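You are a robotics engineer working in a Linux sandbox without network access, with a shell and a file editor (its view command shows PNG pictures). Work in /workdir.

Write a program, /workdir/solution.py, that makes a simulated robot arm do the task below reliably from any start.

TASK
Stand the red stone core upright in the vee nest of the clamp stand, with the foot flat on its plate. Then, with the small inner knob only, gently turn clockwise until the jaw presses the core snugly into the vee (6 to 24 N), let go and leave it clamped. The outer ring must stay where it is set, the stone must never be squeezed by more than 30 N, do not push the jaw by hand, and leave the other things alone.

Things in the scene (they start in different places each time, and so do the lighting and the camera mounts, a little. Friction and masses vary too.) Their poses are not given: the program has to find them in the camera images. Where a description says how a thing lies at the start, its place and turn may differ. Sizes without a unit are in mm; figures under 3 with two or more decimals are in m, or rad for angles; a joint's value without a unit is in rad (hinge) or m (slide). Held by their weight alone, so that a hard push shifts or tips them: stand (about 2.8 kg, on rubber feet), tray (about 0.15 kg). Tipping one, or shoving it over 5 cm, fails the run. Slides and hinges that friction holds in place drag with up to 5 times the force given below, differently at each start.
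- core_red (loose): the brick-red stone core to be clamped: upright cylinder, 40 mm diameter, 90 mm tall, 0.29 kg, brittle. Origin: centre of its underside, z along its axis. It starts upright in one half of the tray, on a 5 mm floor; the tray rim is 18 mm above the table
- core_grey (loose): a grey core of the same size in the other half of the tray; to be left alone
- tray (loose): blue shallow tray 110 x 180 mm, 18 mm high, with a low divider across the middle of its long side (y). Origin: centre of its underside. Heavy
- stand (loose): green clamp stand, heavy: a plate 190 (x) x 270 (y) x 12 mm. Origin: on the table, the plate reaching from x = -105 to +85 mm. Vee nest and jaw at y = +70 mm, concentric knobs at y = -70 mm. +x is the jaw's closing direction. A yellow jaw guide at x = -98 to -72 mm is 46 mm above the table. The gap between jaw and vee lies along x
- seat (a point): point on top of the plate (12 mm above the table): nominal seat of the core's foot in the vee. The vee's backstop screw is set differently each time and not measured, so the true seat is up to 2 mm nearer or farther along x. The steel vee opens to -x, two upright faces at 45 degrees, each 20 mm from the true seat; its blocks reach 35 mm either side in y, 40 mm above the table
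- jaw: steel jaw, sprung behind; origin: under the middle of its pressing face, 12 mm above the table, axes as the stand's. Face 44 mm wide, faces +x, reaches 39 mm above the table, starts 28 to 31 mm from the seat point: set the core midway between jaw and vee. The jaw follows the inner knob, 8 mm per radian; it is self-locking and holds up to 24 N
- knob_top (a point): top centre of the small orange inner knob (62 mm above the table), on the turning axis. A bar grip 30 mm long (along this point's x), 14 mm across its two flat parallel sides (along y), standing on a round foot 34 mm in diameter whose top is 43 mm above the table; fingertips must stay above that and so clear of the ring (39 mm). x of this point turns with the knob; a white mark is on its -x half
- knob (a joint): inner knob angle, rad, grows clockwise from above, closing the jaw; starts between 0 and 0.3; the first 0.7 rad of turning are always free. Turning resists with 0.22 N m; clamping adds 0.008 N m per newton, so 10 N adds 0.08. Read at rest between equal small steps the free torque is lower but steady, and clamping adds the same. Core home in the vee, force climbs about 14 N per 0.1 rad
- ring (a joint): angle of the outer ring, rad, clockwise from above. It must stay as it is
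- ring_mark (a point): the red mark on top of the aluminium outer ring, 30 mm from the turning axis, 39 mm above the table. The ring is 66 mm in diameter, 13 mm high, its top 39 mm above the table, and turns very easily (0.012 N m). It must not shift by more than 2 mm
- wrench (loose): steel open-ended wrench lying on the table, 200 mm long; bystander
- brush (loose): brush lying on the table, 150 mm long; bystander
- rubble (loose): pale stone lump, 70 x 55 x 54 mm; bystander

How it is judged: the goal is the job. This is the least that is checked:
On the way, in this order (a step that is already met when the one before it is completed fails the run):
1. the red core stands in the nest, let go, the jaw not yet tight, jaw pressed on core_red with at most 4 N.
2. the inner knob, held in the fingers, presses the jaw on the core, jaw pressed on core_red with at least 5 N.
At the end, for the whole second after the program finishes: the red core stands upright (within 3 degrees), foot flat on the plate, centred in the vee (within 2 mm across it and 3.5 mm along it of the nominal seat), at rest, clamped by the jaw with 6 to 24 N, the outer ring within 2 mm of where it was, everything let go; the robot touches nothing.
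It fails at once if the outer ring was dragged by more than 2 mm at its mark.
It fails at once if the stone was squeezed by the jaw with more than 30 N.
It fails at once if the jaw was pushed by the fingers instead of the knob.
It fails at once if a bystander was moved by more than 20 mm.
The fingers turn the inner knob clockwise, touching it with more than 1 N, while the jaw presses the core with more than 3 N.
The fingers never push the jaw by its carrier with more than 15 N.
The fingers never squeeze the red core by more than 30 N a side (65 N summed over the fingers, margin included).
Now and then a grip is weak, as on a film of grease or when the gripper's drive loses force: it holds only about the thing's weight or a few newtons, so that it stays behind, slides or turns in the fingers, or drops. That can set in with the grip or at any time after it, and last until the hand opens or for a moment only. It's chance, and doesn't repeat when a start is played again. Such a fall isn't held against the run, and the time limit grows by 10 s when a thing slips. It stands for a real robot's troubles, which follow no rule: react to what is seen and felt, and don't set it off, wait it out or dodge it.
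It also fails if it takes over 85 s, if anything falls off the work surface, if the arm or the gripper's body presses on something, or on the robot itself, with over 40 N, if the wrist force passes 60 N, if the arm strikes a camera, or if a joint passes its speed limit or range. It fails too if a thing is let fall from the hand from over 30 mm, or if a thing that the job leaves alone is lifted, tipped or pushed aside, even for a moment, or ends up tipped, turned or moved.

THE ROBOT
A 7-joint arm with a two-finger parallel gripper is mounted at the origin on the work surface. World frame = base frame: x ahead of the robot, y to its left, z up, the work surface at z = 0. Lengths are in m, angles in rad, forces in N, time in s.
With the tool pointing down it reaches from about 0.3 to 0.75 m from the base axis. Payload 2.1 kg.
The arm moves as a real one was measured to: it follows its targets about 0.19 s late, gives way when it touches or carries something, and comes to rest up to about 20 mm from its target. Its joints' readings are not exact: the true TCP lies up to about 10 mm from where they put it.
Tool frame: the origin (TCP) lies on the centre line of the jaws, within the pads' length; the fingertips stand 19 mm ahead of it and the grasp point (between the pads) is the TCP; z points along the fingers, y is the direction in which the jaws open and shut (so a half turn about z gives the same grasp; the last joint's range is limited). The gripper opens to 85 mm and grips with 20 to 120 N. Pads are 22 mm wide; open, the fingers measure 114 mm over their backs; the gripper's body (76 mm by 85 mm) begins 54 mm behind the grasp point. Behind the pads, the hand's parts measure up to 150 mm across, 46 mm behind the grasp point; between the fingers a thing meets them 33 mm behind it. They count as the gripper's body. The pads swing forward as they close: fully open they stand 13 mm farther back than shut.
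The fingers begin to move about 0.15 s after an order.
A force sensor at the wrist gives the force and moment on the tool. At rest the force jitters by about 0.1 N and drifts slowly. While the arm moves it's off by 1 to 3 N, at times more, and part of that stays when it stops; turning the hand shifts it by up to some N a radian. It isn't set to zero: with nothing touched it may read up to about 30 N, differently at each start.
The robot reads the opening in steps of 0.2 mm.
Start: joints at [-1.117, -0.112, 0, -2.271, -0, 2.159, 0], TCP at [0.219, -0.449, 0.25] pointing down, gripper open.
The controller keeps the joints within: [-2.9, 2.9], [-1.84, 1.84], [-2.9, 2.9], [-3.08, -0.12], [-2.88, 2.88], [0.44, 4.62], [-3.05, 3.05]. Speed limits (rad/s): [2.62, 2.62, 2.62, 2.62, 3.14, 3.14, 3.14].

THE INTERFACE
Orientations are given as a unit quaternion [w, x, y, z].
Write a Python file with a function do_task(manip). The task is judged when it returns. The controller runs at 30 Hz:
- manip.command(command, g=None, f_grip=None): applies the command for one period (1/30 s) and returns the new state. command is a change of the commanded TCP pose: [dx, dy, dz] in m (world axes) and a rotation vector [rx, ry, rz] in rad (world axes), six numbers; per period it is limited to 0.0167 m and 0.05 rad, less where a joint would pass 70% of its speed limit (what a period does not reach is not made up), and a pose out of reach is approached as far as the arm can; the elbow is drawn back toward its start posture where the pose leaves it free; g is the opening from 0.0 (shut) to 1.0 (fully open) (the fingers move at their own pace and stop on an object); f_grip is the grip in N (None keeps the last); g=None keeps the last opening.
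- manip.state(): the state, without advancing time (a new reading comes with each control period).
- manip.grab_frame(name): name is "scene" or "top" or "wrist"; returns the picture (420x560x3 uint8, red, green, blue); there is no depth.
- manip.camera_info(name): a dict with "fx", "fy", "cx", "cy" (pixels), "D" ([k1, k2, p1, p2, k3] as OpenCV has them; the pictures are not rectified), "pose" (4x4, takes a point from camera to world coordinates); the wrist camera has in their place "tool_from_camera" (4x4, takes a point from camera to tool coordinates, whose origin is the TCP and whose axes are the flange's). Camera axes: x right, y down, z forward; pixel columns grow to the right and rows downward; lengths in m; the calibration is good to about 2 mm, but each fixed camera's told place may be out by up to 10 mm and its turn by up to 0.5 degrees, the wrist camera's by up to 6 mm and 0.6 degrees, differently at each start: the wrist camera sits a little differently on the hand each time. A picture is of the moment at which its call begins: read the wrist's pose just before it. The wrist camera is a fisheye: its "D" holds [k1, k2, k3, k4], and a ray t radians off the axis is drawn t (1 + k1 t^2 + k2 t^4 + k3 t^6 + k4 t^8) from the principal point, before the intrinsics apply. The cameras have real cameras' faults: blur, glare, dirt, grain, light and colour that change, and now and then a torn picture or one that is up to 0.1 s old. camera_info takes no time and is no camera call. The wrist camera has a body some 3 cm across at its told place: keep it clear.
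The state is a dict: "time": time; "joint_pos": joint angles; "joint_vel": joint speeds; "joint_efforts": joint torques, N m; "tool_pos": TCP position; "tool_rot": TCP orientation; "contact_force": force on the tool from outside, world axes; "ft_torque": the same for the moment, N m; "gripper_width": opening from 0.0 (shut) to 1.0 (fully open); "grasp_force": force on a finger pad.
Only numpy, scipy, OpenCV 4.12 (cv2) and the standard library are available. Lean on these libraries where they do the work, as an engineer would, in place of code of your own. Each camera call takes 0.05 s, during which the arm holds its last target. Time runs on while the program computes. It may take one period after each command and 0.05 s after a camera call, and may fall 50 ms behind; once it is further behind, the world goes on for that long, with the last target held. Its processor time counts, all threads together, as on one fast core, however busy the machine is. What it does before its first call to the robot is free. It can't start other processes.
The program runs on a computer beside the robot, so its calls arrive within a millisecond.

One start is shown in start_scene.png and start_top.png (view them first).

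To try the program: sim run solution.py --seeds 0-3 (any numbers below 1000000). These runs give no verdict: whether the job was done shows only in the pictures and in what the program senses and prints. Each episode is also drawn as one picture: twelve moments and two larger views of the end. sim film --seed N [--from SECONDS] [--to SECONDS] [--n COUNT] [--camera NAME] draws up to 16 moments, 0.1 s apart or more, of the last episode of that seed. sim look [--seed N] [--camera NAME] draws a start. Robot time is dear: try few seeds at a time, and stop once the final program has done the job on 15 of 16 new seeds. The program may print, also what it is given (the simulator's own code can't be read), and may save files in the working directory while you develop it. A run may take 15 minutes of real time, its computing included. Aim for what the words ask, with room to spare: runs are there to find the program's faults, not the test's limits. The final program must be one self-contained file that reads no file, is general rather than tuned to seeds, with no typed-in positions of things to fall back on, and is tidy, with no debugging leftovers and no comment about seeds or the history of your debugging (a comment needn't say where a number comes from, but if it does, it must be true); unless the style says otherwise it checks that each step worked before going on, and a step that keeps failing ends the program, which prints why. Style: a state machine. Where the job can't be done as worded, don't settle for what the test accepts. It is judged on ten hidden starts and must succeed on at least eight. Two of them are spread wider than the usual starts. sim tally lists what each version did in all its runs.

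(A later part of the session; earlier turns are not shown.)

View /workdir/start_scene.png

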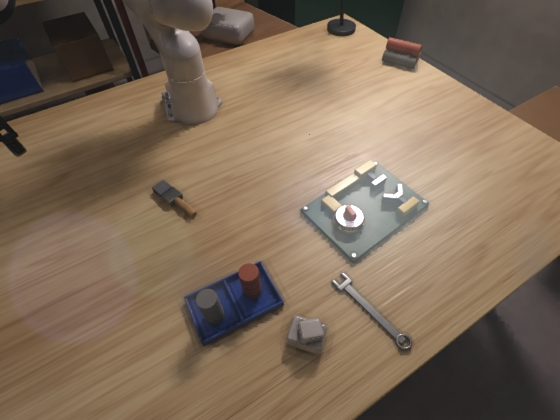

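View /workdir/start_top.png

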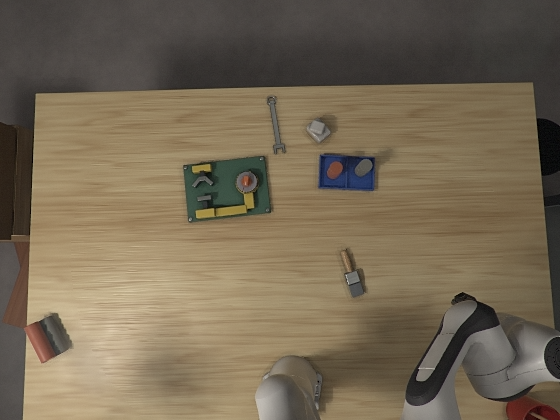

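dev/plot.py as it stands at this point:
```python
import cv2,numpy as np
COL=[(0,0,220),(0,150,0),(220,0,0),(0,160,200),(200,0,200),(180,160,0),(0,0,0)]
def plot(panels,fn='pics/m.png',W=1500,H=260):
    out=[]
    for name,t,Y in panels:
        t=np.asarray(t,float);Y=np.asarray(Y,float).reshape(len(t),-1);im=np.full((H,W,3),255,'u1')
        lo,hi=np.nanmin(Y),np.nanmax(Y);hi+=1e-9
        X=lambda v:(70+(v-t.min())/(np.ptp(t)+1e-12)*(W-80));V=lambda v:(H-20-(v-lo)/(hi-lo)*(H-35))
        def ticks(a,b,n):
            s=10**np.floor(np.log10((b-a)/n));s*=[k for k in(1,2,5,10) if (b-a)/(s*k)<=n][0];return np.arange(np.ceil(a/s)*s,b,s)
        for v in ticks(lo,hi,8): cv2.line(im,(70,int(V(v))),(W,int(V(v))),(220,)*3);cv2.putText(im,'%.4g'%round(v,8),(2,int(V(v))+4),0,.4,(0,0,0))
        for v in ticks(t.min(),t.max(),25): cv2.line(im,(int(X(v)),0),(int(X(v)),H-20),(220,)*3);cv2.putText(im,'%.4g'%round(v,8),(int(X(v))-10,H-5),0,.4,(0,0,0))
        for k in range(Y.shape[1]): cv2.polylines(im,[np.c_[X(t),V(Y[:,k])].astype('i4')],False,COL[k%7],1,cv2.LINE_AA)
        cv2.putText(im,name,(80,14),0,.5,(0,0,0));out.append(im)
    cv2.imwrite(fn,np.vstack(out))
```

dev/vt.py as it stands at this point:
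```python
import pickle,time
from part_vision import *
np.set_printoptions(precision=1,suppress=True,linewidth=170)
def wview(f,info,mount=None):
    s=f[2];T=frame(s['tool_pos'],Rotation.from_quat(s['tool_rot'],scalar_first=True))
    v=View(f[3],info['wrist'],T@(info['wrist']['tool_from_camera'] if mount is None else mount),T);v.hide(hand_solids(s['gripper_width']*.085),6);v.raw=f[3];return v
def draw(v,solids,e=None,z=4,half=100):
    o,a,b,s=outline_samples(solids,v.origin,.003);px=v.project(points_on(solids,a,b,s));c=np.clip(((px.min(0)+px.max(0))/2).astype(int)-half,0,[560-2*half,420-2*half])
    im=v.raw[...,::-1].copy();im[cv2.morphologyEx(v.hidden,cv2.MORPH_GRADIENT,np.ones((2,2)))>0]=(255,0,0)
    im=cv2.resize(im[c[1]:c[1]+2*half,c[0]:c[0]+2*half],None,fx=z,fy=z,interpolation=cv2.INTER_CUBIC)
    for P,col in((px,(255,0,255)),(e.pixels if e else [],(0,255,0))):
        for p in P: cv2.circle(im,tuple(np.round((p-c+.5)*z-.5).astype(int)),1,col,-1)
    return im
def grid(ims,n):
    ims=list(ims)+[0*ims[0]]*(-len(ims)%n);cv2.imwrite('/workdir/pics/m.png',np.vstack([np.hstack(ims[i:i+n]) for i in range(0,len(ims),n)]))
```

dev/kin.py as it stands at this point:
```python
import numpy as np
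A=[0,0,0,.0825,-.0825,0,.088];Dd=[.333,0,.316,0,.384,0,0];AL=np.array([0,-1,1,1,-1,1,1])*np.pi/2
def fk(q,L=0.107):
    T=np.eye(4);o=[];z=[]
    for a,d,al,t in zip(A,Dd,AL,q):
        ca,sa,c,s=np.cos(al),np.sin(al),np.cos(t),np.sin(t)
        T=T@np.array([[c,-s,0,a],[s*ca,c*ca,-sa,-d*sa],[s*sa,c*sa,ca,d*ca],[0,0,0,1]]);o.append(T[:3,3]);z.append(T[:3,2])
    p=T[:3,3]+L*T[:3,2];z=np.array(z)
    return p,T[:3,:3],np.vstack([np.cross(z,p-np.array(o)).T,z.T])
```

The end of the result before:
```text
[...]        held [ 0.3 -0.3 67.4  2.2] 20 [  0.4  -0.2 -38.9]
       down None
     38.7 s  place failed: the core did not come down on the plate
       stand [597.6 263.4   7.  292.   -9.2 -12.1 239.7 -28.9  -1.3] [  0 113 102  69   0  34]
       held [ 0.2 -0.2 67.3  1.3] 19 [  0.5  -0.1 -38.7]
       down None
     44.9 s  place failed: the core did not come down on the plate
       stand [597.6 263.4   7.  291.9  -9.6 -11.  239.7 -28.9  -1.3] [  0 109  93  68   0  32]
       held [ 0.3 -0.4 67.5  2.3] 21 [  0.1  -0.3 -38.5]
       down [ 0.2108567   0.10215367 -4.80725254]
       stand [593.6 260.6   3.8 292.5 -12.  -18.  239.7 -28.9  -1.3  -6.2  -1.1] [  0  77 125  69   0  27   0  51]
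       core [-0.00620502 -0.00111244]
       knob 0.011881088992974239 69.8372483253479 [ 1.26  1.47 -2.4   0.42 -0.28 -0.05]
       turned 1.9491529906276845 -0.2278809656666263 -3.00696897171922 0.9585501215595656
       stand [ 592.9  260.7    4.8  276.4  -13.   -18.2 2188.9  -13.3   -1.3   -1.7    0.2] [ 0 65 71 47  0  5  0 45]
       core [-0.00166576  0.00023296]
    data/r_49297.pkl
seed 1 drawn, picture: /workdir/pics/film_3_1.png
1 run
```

```bash
cd /workdir/dev; cat > pl.py <<'E'
import sys,pickle,numpy as np
from plot import plot
from scipy.spatial.transform import Rotation as Rot
info,log,fr=pickle.load(open('/workdir/data/r_%s.pkl'%sys.argv[1],'rb'));a,b=map(float,sys.argv[2:4])
log=[l for l in log if a<l[2]['time']<b];g=lambda k:np.array([l[2][k] for l in log]);t=g('time');R=Rot.from_quat(g('tool_rot'),scalar_first=True);x=R.apply([1,0,0]);y=np.unwrap(np.arctan2(x[:,1],x[:,0]))
W=np.c_[g('contact_force'),g('ft_torque')]-np.array([np.array([1,np.cos(v),np.sin(v),np.cos(2*v),np.sin(2*v)])@l[5] for v,l in zip(y,log)]);E=np.array([l[4] for l in log])*1e3
plot([('z',t,np.c_[g('tool_pos')[:,2],[l[3][2] for l in log]]*1e3),('err mm',t,E[:,:3].clip(-8,8)),('err mrad',t,E[:,3:].clip(-40,40)),('F',t,W[:,:3].clip(-15,15)),('Txy',t,W[:,3:5]),('Tz',t,-R.inv().apply(W[:,3:])[:,2]),('width',t,g('gripper_width')*85),('grip',t,g('grasp_force')),('yaw',t,y)],'/workdir/pics/%s.png'%(sys.argv[4] if len(sys.argv)>4 else 'm'),H=175)
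E
python3 pl.py 49297 17 39 a; python3 pl.py 49297 55 66.5 b
```

View /workdir/pics/a.png

View /workdir/pics/b.png

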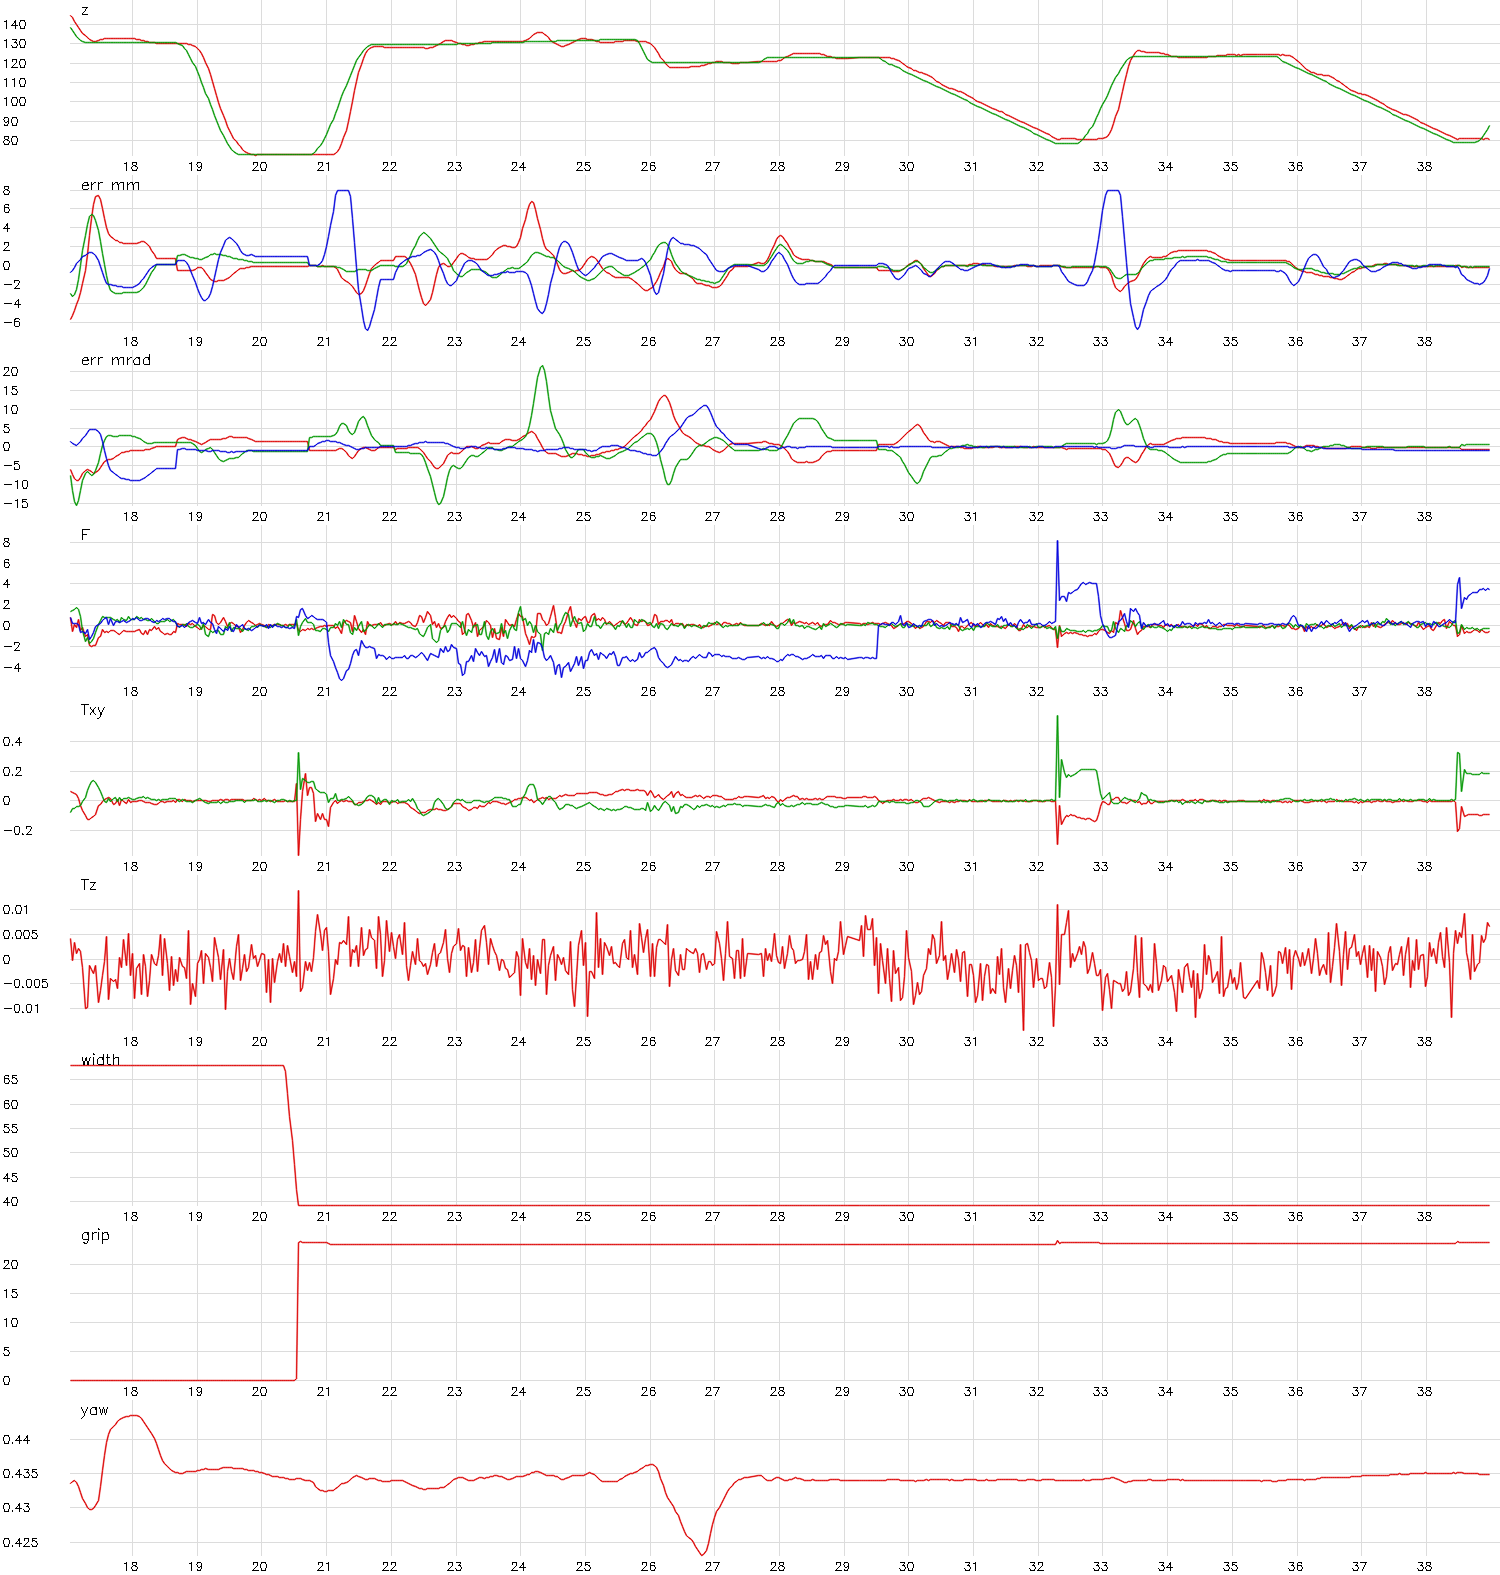

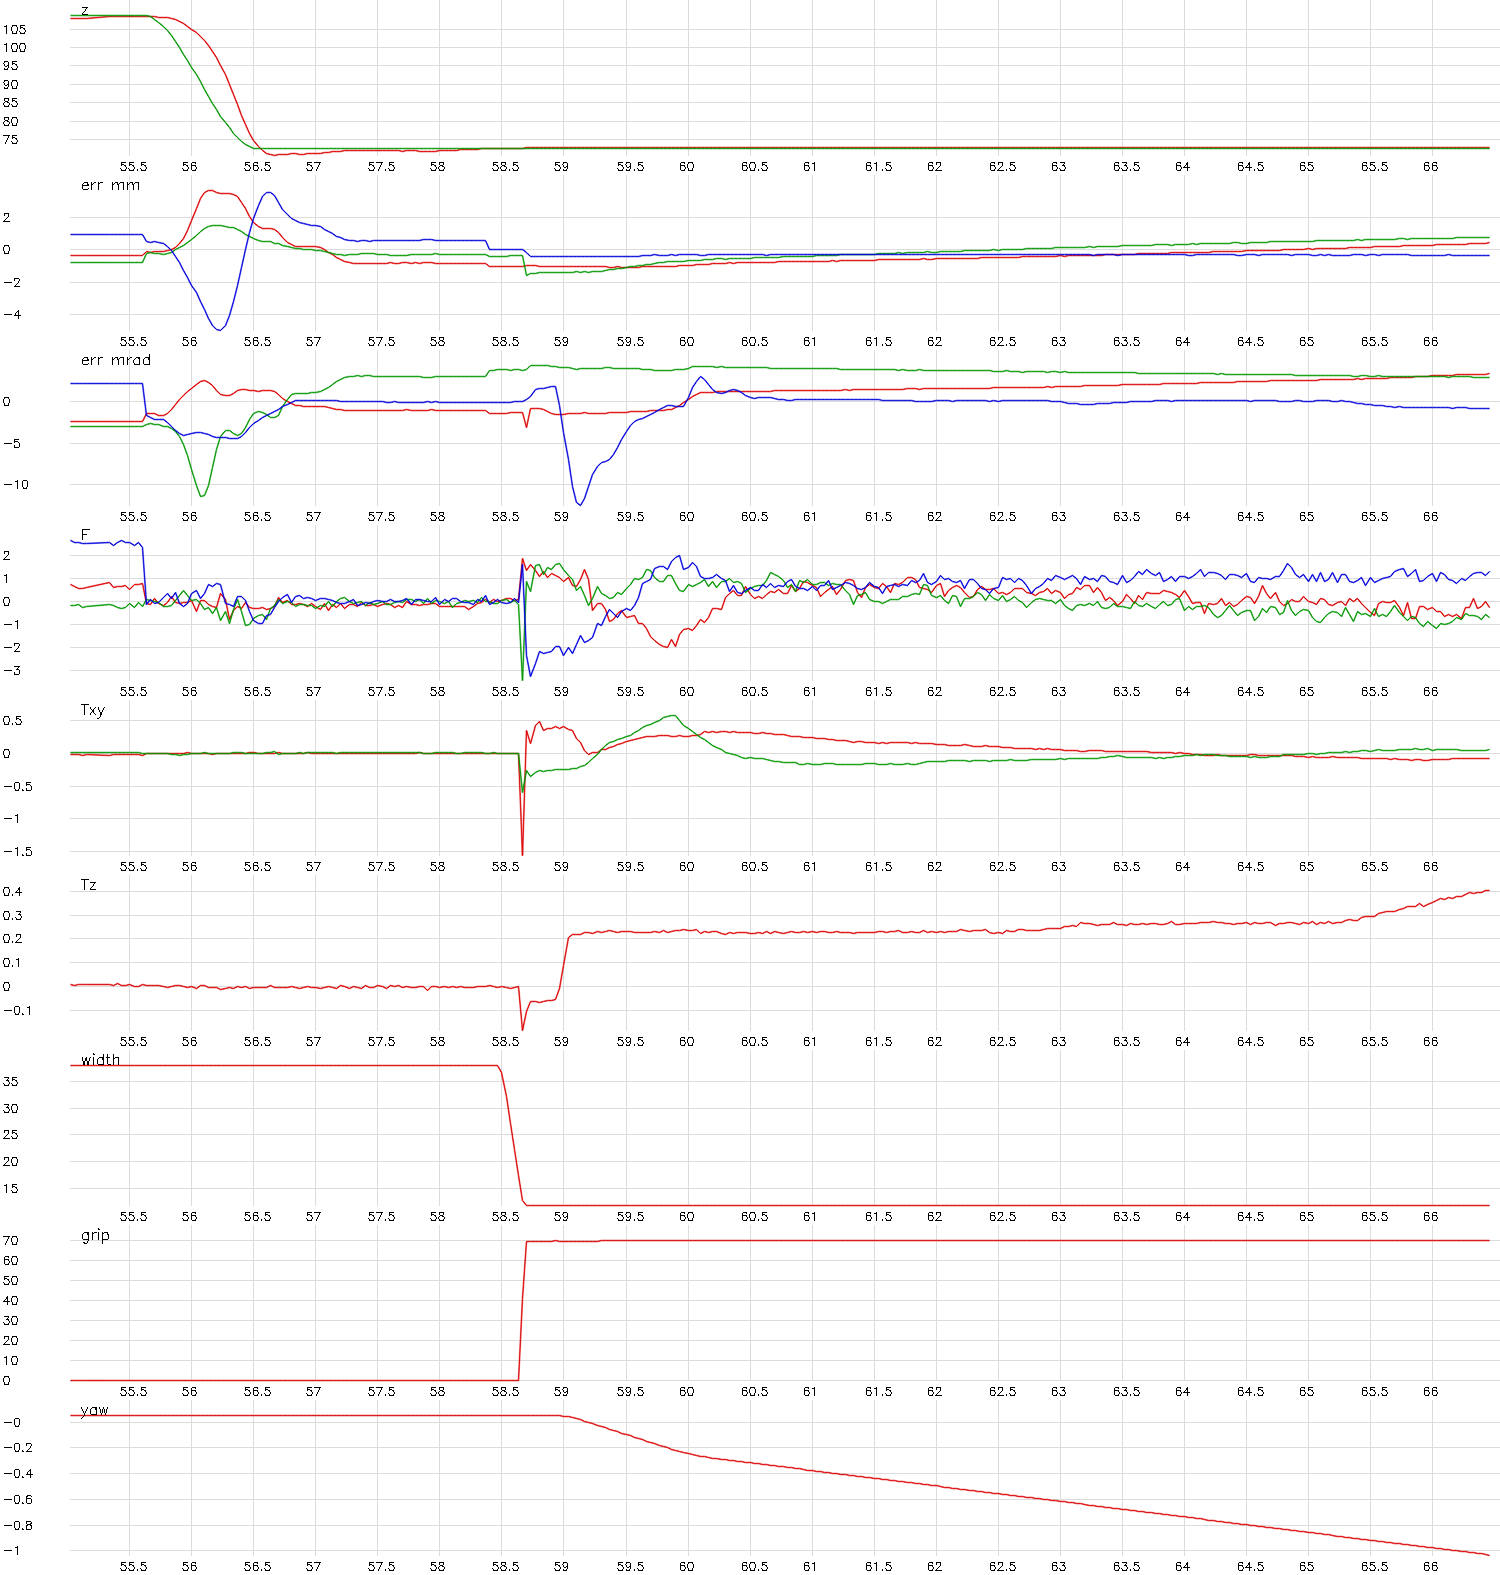

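```bash
cd /workdir/dev; cat >> vt.py <<'E'
def looks(n):
    info,log,fr=pickle.load(open('/workdir/data/r_%s.pkl'%n,'rb'));W=[f for f in fr if f[1]=='wrist'];o=[]
    for i in range(0,len(W),3):
        f=W[i+1];v=wview((0,0,f[2],median_of(*[w[3] for w in W[i:i+3]])),info,f[0]['mount']);v.meta=f[0];v.s=f[2];o.append(v)
    return o
E
cat > t4.py <<'E'
from vt import *
V=looks(49297);ims=[]
for i,v in enumerate(V):
    if i in(3,5,6,7,8,9,10):
        h=v.hidden.copy()
        if 5<=i<=9:v.hide(moved(CORE,0,0,.068,roll=np.pi),5)
        q,e=fit(v,stand_model,v.meta['stand'],STAND_SPREAD);print(i,v.s['tool_pos']*1e3,q*1e3,apply(placed(q),SEAT)*1e3)
        if i==9: ims.append(draw(v,stand_model(q)+[CORE[0]._replace(corners=apply(v.tool,moved(CORE,0,0,.068,roll=np.pi)[0].corners))],e))
v=V[4];q,e=fit(v,tray_model,V[5].meta['tray'],np.r_[.01,.01,.01,.05,.005,.005,[.008]*4]);print(q*1e3);ims.append(draw(v,tray_model(q),e,8,50))
for v in V[10:]:
    q,e=fit(v,stand_model,np.r_[v.meta['stand'],-.003,0],np.r_[STAND_SPREAD,.004,.004]);print(q*1e3);ims.append(draw(v,stand_model(q),e))
grid(ims,2)
E
python3 t4.py
```

View /workdir/pics/m.png

```text
3 [617.  197.8 107.4] [593.8 261.1   2.7 290.8 -13.6 -30.1 216.3 -28.9  -0.7] [573.5 328.4  12.6]
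5 [566.8 327.6 120.5] [597.7 263.7   6.8 291.2  -9.3  -9.9 335.1 -29.1  -1.3] [577.4 330.8  18.1]
6 [571.9 330.2 122.8] [597.6 263.4   7.2 292.2 -12.2  -8.5 316.6 -28.7  -1.3] [577.2 330.5  18.6]
7 [570.3 329.8 124.2] [597.5 263.4   7.2 292.7 -11.1  -9.1 326.1 -28.6  -1.3] [577.2 330.5  18.5]
8 [570.3 329.9 124.1] [597.6 263.4   7.1 292.7 -11.   -9.5 322.7 -28.7  -1.3] [577.2 330.5  18.4]
9 [570.6 329.8 124.2] [597.6 263.4   7.2 292.5 -10.7  -8.5 329.3 -28.8  -1.3] [577.3 330.5  18.6]
10 [617.2 197.1 108.1] [593.6 260.8   3.8 289.5 -13.7 -29.  299.1 -29.2  -0.5] [573.4 328.1  13.8]
[ 580.1 -164.7   -1.6 2752.5   17.6    7.2   10.9   46.3   17.3  -54.5]
[593.6 260.8   4.  290.2 -15.3 -28.4 283.5 -29.   -0.5  -5.9  -1.5]
[ 592.9  260.6    4.9  272.9  -21.8  -19.6 2122.7  -13.    -0.9   -1.3    0.3]
```

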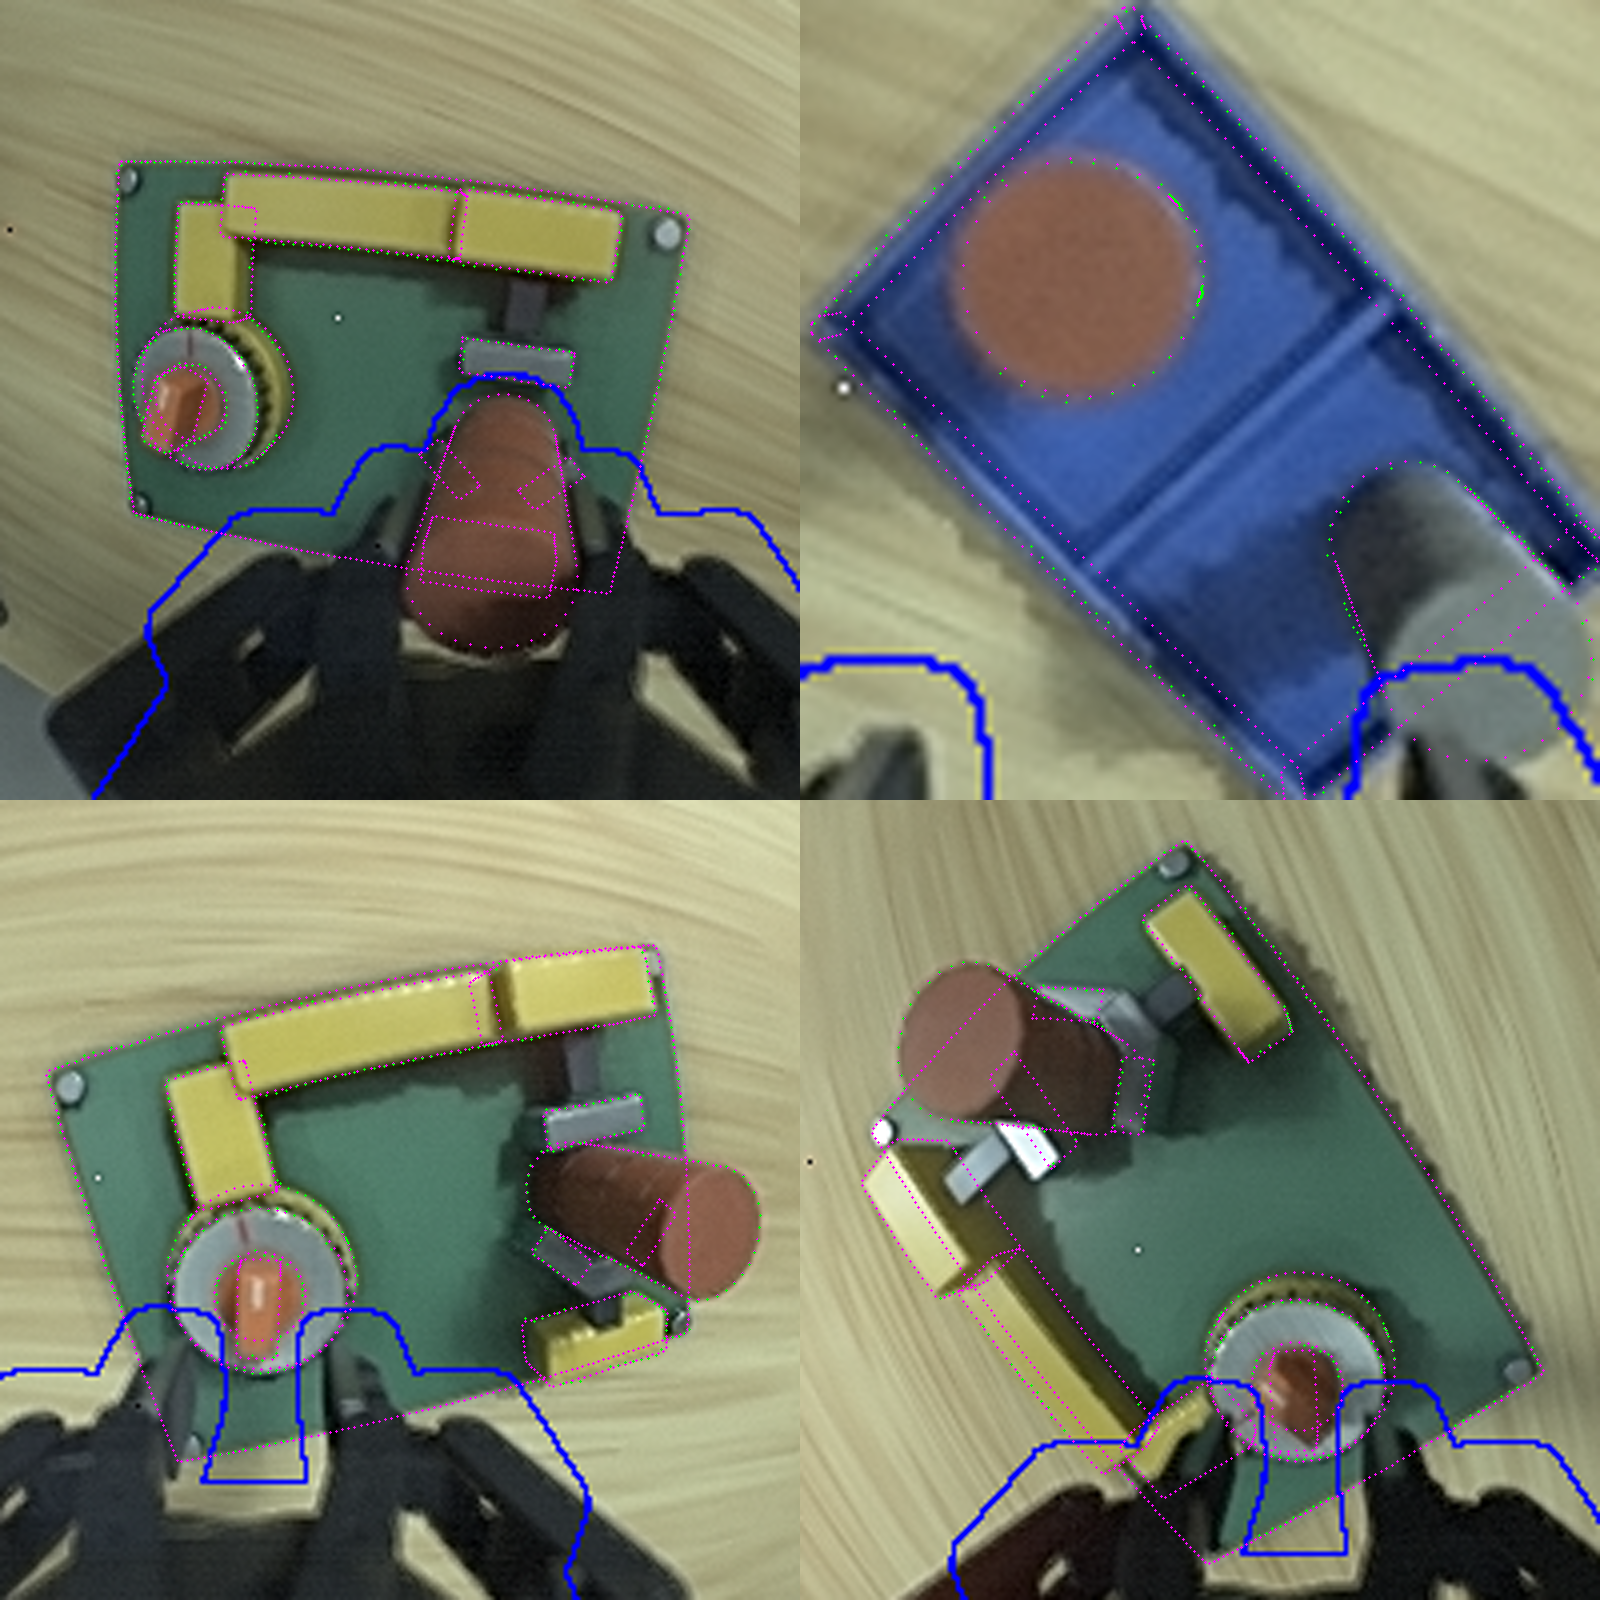

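```bash
cd /workdir/dev; cat > t5.py <<'E'
from vt import *
from kin import fk
import sys
PV,RV,IN,JO,BL=map(float,sys.argv[1:6])
info,log,fr=pickle.load(open('../data/p1_3849.pkl','rb'));M0=info['wrist']['tool_from_camera']
V=[]
for f in fr:
    if f[1]=='wrist' and f[0][0]=='s' and f[0] not in('start','s0b'): v=wview(f,info);v.s=f[2];V.append(v)
L=looks(49297)
for i in (5,9):L[i].hide(moved(CORE,0,0,.068,roll=np.pi),5)
V+=[L[i] for i in(0,1,2,3,5,9)]
p=np.array([.58,.28,0,.28,0,0,.28,-.029,-.001]);Q=[]
for v in V:
    q,s=search(v,stand_model,p,.17,(.045,.045),.012);q,e=fit(v,stand_model,q,STAND_SPREAD);Q.append(q)
E=[find_edges(v,stand_model(q),2) for v,q in zip(V,Q)]
prior=np.r_[np.mean(Q,0),np.zeros(6+6+14+6*len(V))];spread=np.r_[STAND_SPREAD,[.004]*3,[.007]*3,IN*np.array([2,.5,2,2,.02,.01]),[JO]*7,[BL]*7,np.tile([PV]*3+[RV]*3,len(V))];x=prior.copy()
K0=V[0].matrix.copy();D0=V[0].distortion.copy();EF=np.array([v.s['joint_efforts'] for v in V]);EF=(EF-EF.mean(0))/EF.std(0)
def res(x):
    S=stand_model(x[:9]);M=placed(x[9:15])@M0;r=[];k=x[15:21]
    for v,e,o,ef in zip(V,E,x[35:].reshape(-1,6),EF):
        p,R,_=fk(v.s['joint_pos']+x[21:28]+x[28:35]*ef,.2614);T=np.eye(4);T[:3,:3]=R;T[:3,3]=p+o[:3]
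        v.pose=T@placed(np.r_[0,0,0,o[3:]])@M;v.matrix=K0+[[k[0],0,k[2]],[0,k[0]+k[1],k[3]],[0,0,0]];v.distortion=D0+[k[4],k[5],0,0];r.append(misfit(v,S,e))
    return np.concatenate(r)*1.5
for sc in(9,1,1):x=solve(res,prior,spread,x,sc)
r=res(x)/1.5
print(sys.argv[1:],np.median(abs(r)).round(3),np.log1p((r/.5)**2).sum().round(),x[:15]*1e3);print('intr',x[15:21]*[1,1,1,1,1e3,1e3],'jo',x[21:28]*1e3,'bl',x[28:35]*1e3)
if PV:print(x[35:].reshape(-1,6).T*1e3)
E
export OMP_NUM_THREADS=1; python3 t5.py .003 .006 0 0 0 >o1 & python3 t5.py .003 .006 1 0 0 >o2 & python3 t5.py 0 0 1 .01 0 >o3 & python3 t5.py 0 0 1 .01 .003 >o4 & wait; cat o1 o2 o3 o4
```

```text
['.003', '.006', '0', '0', '0'] 0.298 3085.0 [595.8 262.7   5.1 286.6 -11.2 -19.9 335.5 -28.8  -1.   -2.2  -5.   -0.1   3.8  -5.5  -0.1]
intr [0. 0. 0. 0. 0. 0.] jo [0. 0. 0. 0. 0. 0. 0.] bl [0. 0. 0. 0. 0. 0. 0.]
[[-0.1 -0.9 -0.1  1.1  0.5  1.1 -1.4  1.3  1.6 -0.7 -0.3 -0.8  2.3 -1.9 -1.7]
 [ 0.5  1.2 -0.4 -1.2 -0.3 -0.8 -0.3 -0.  -0.1 -0.4  0.3  0.3  0.7 -0.1  0.4]
 [-0.9  0.   0.3  0.2  0.6 -1.5 -0.5  2.   1.6 -1.9 -0.5  1.   1.8 -0.9 -1.4]
 [ 0.1 -2.7 -1.4  2.5  0.1  0.1  1.9  2.3 -1.4 -0.2 -1.8 -0.1  0.5  1.   2.2]
 [ 3.6 -1.3  3.8 -2.6  0.4 -6.4  2.1  4.9 -0.5 -3.6  0.8 -0.4 -4.  -0.1 -0.6]
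 [-7.6 -2.9  5.7  1.5  0.1  3.7 -3.   3.5  5.8  1.8 -0.1 -1.2  8.4 -7.  -8.6]]
['.003', '.006', '1', '0', '0'] 0.304 2965.0 [596.  262.7   3.  288.7 -11.3 -21.1 341.7 -29.   -1.2  -5.3  -3.2  -0.5   3.9  -7.6  -6.2]
intr [  2.7   0.3  -1.5  -1.6 -26.7 -10. ] jo [0. 0. 0. 0. 0. 0. 0.] bl [0. 0. 0. 0. 0. 0. 0.]
[[-0.4 -1.5  0.1  1.3  0.9  1.2 -1.3  1.7  1.5 -0.6 -0.5 -1.   2.  -1.8 -1.6]
 [ 1.2  0.9 -0.9 -1.  -0.4 -1.1 -0.9  0.5  0.3 -0.2  0.5 -0.   1.5 -0.5  0. ]
 [ 0.   0.8  0.7 -0.   0.2 -1.5 -1.2  1.6  1.5 -1.2 -0.1  1.1  1.4 -1.3 -1.8]
 [ 0.3 -2.  -1.7  1.1  1.   0.1  0.8  3.1 -0.4 -0.3 -1.8 -0.2  1.4  0.2  1.4]
 [ 2.4 -1.7  3.4 -0.6 -1.5 -8.6  2.9  5.  -0.7 -5.8 -0.1 -0.1  1.8 -1.2 -0.8]
 [-7.  -2.5  4.7  3.4  0.6  4.3  7.2 -5.5 -0.6  1.7 -0.5 -0.8 -2.4 -2.7 -4.5]]
['0', '0', '1', '.01', '0'] 0.328 3159.0 [589.  264.7  10.3 266.5   1.5  -0.7 344.3 -29.   -1.2  -3.9  -3.5  -6.7   1.7  -6.1  -3.6]
intr [  0.6   0.3  -1.1  -0.9 -22.    4.8] jo [-3.8 -2.4  1.8 -5.  27.9 -6.9  3.5] bl [0. 0. 0. 0. 0. 0. 0.]
['0', '0', '1', '.01', '.003'] 0.328 3155.0 [588.8 264.1   8.5 266.4   1.2  -1.4 342.8 -29.   -1.2  -3.9  -3.4  -4.9   1.8  -6.4  -4.9]
intr [  0.6   0.3  -1.3  -0.9 -21.1   3.7] jo [-3.4 -3.9  1.  -7.8 27.6 -5.   3.7] bl [-0.1 -0.2 -0.  -0.   0.1  0.1  0.1]
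```

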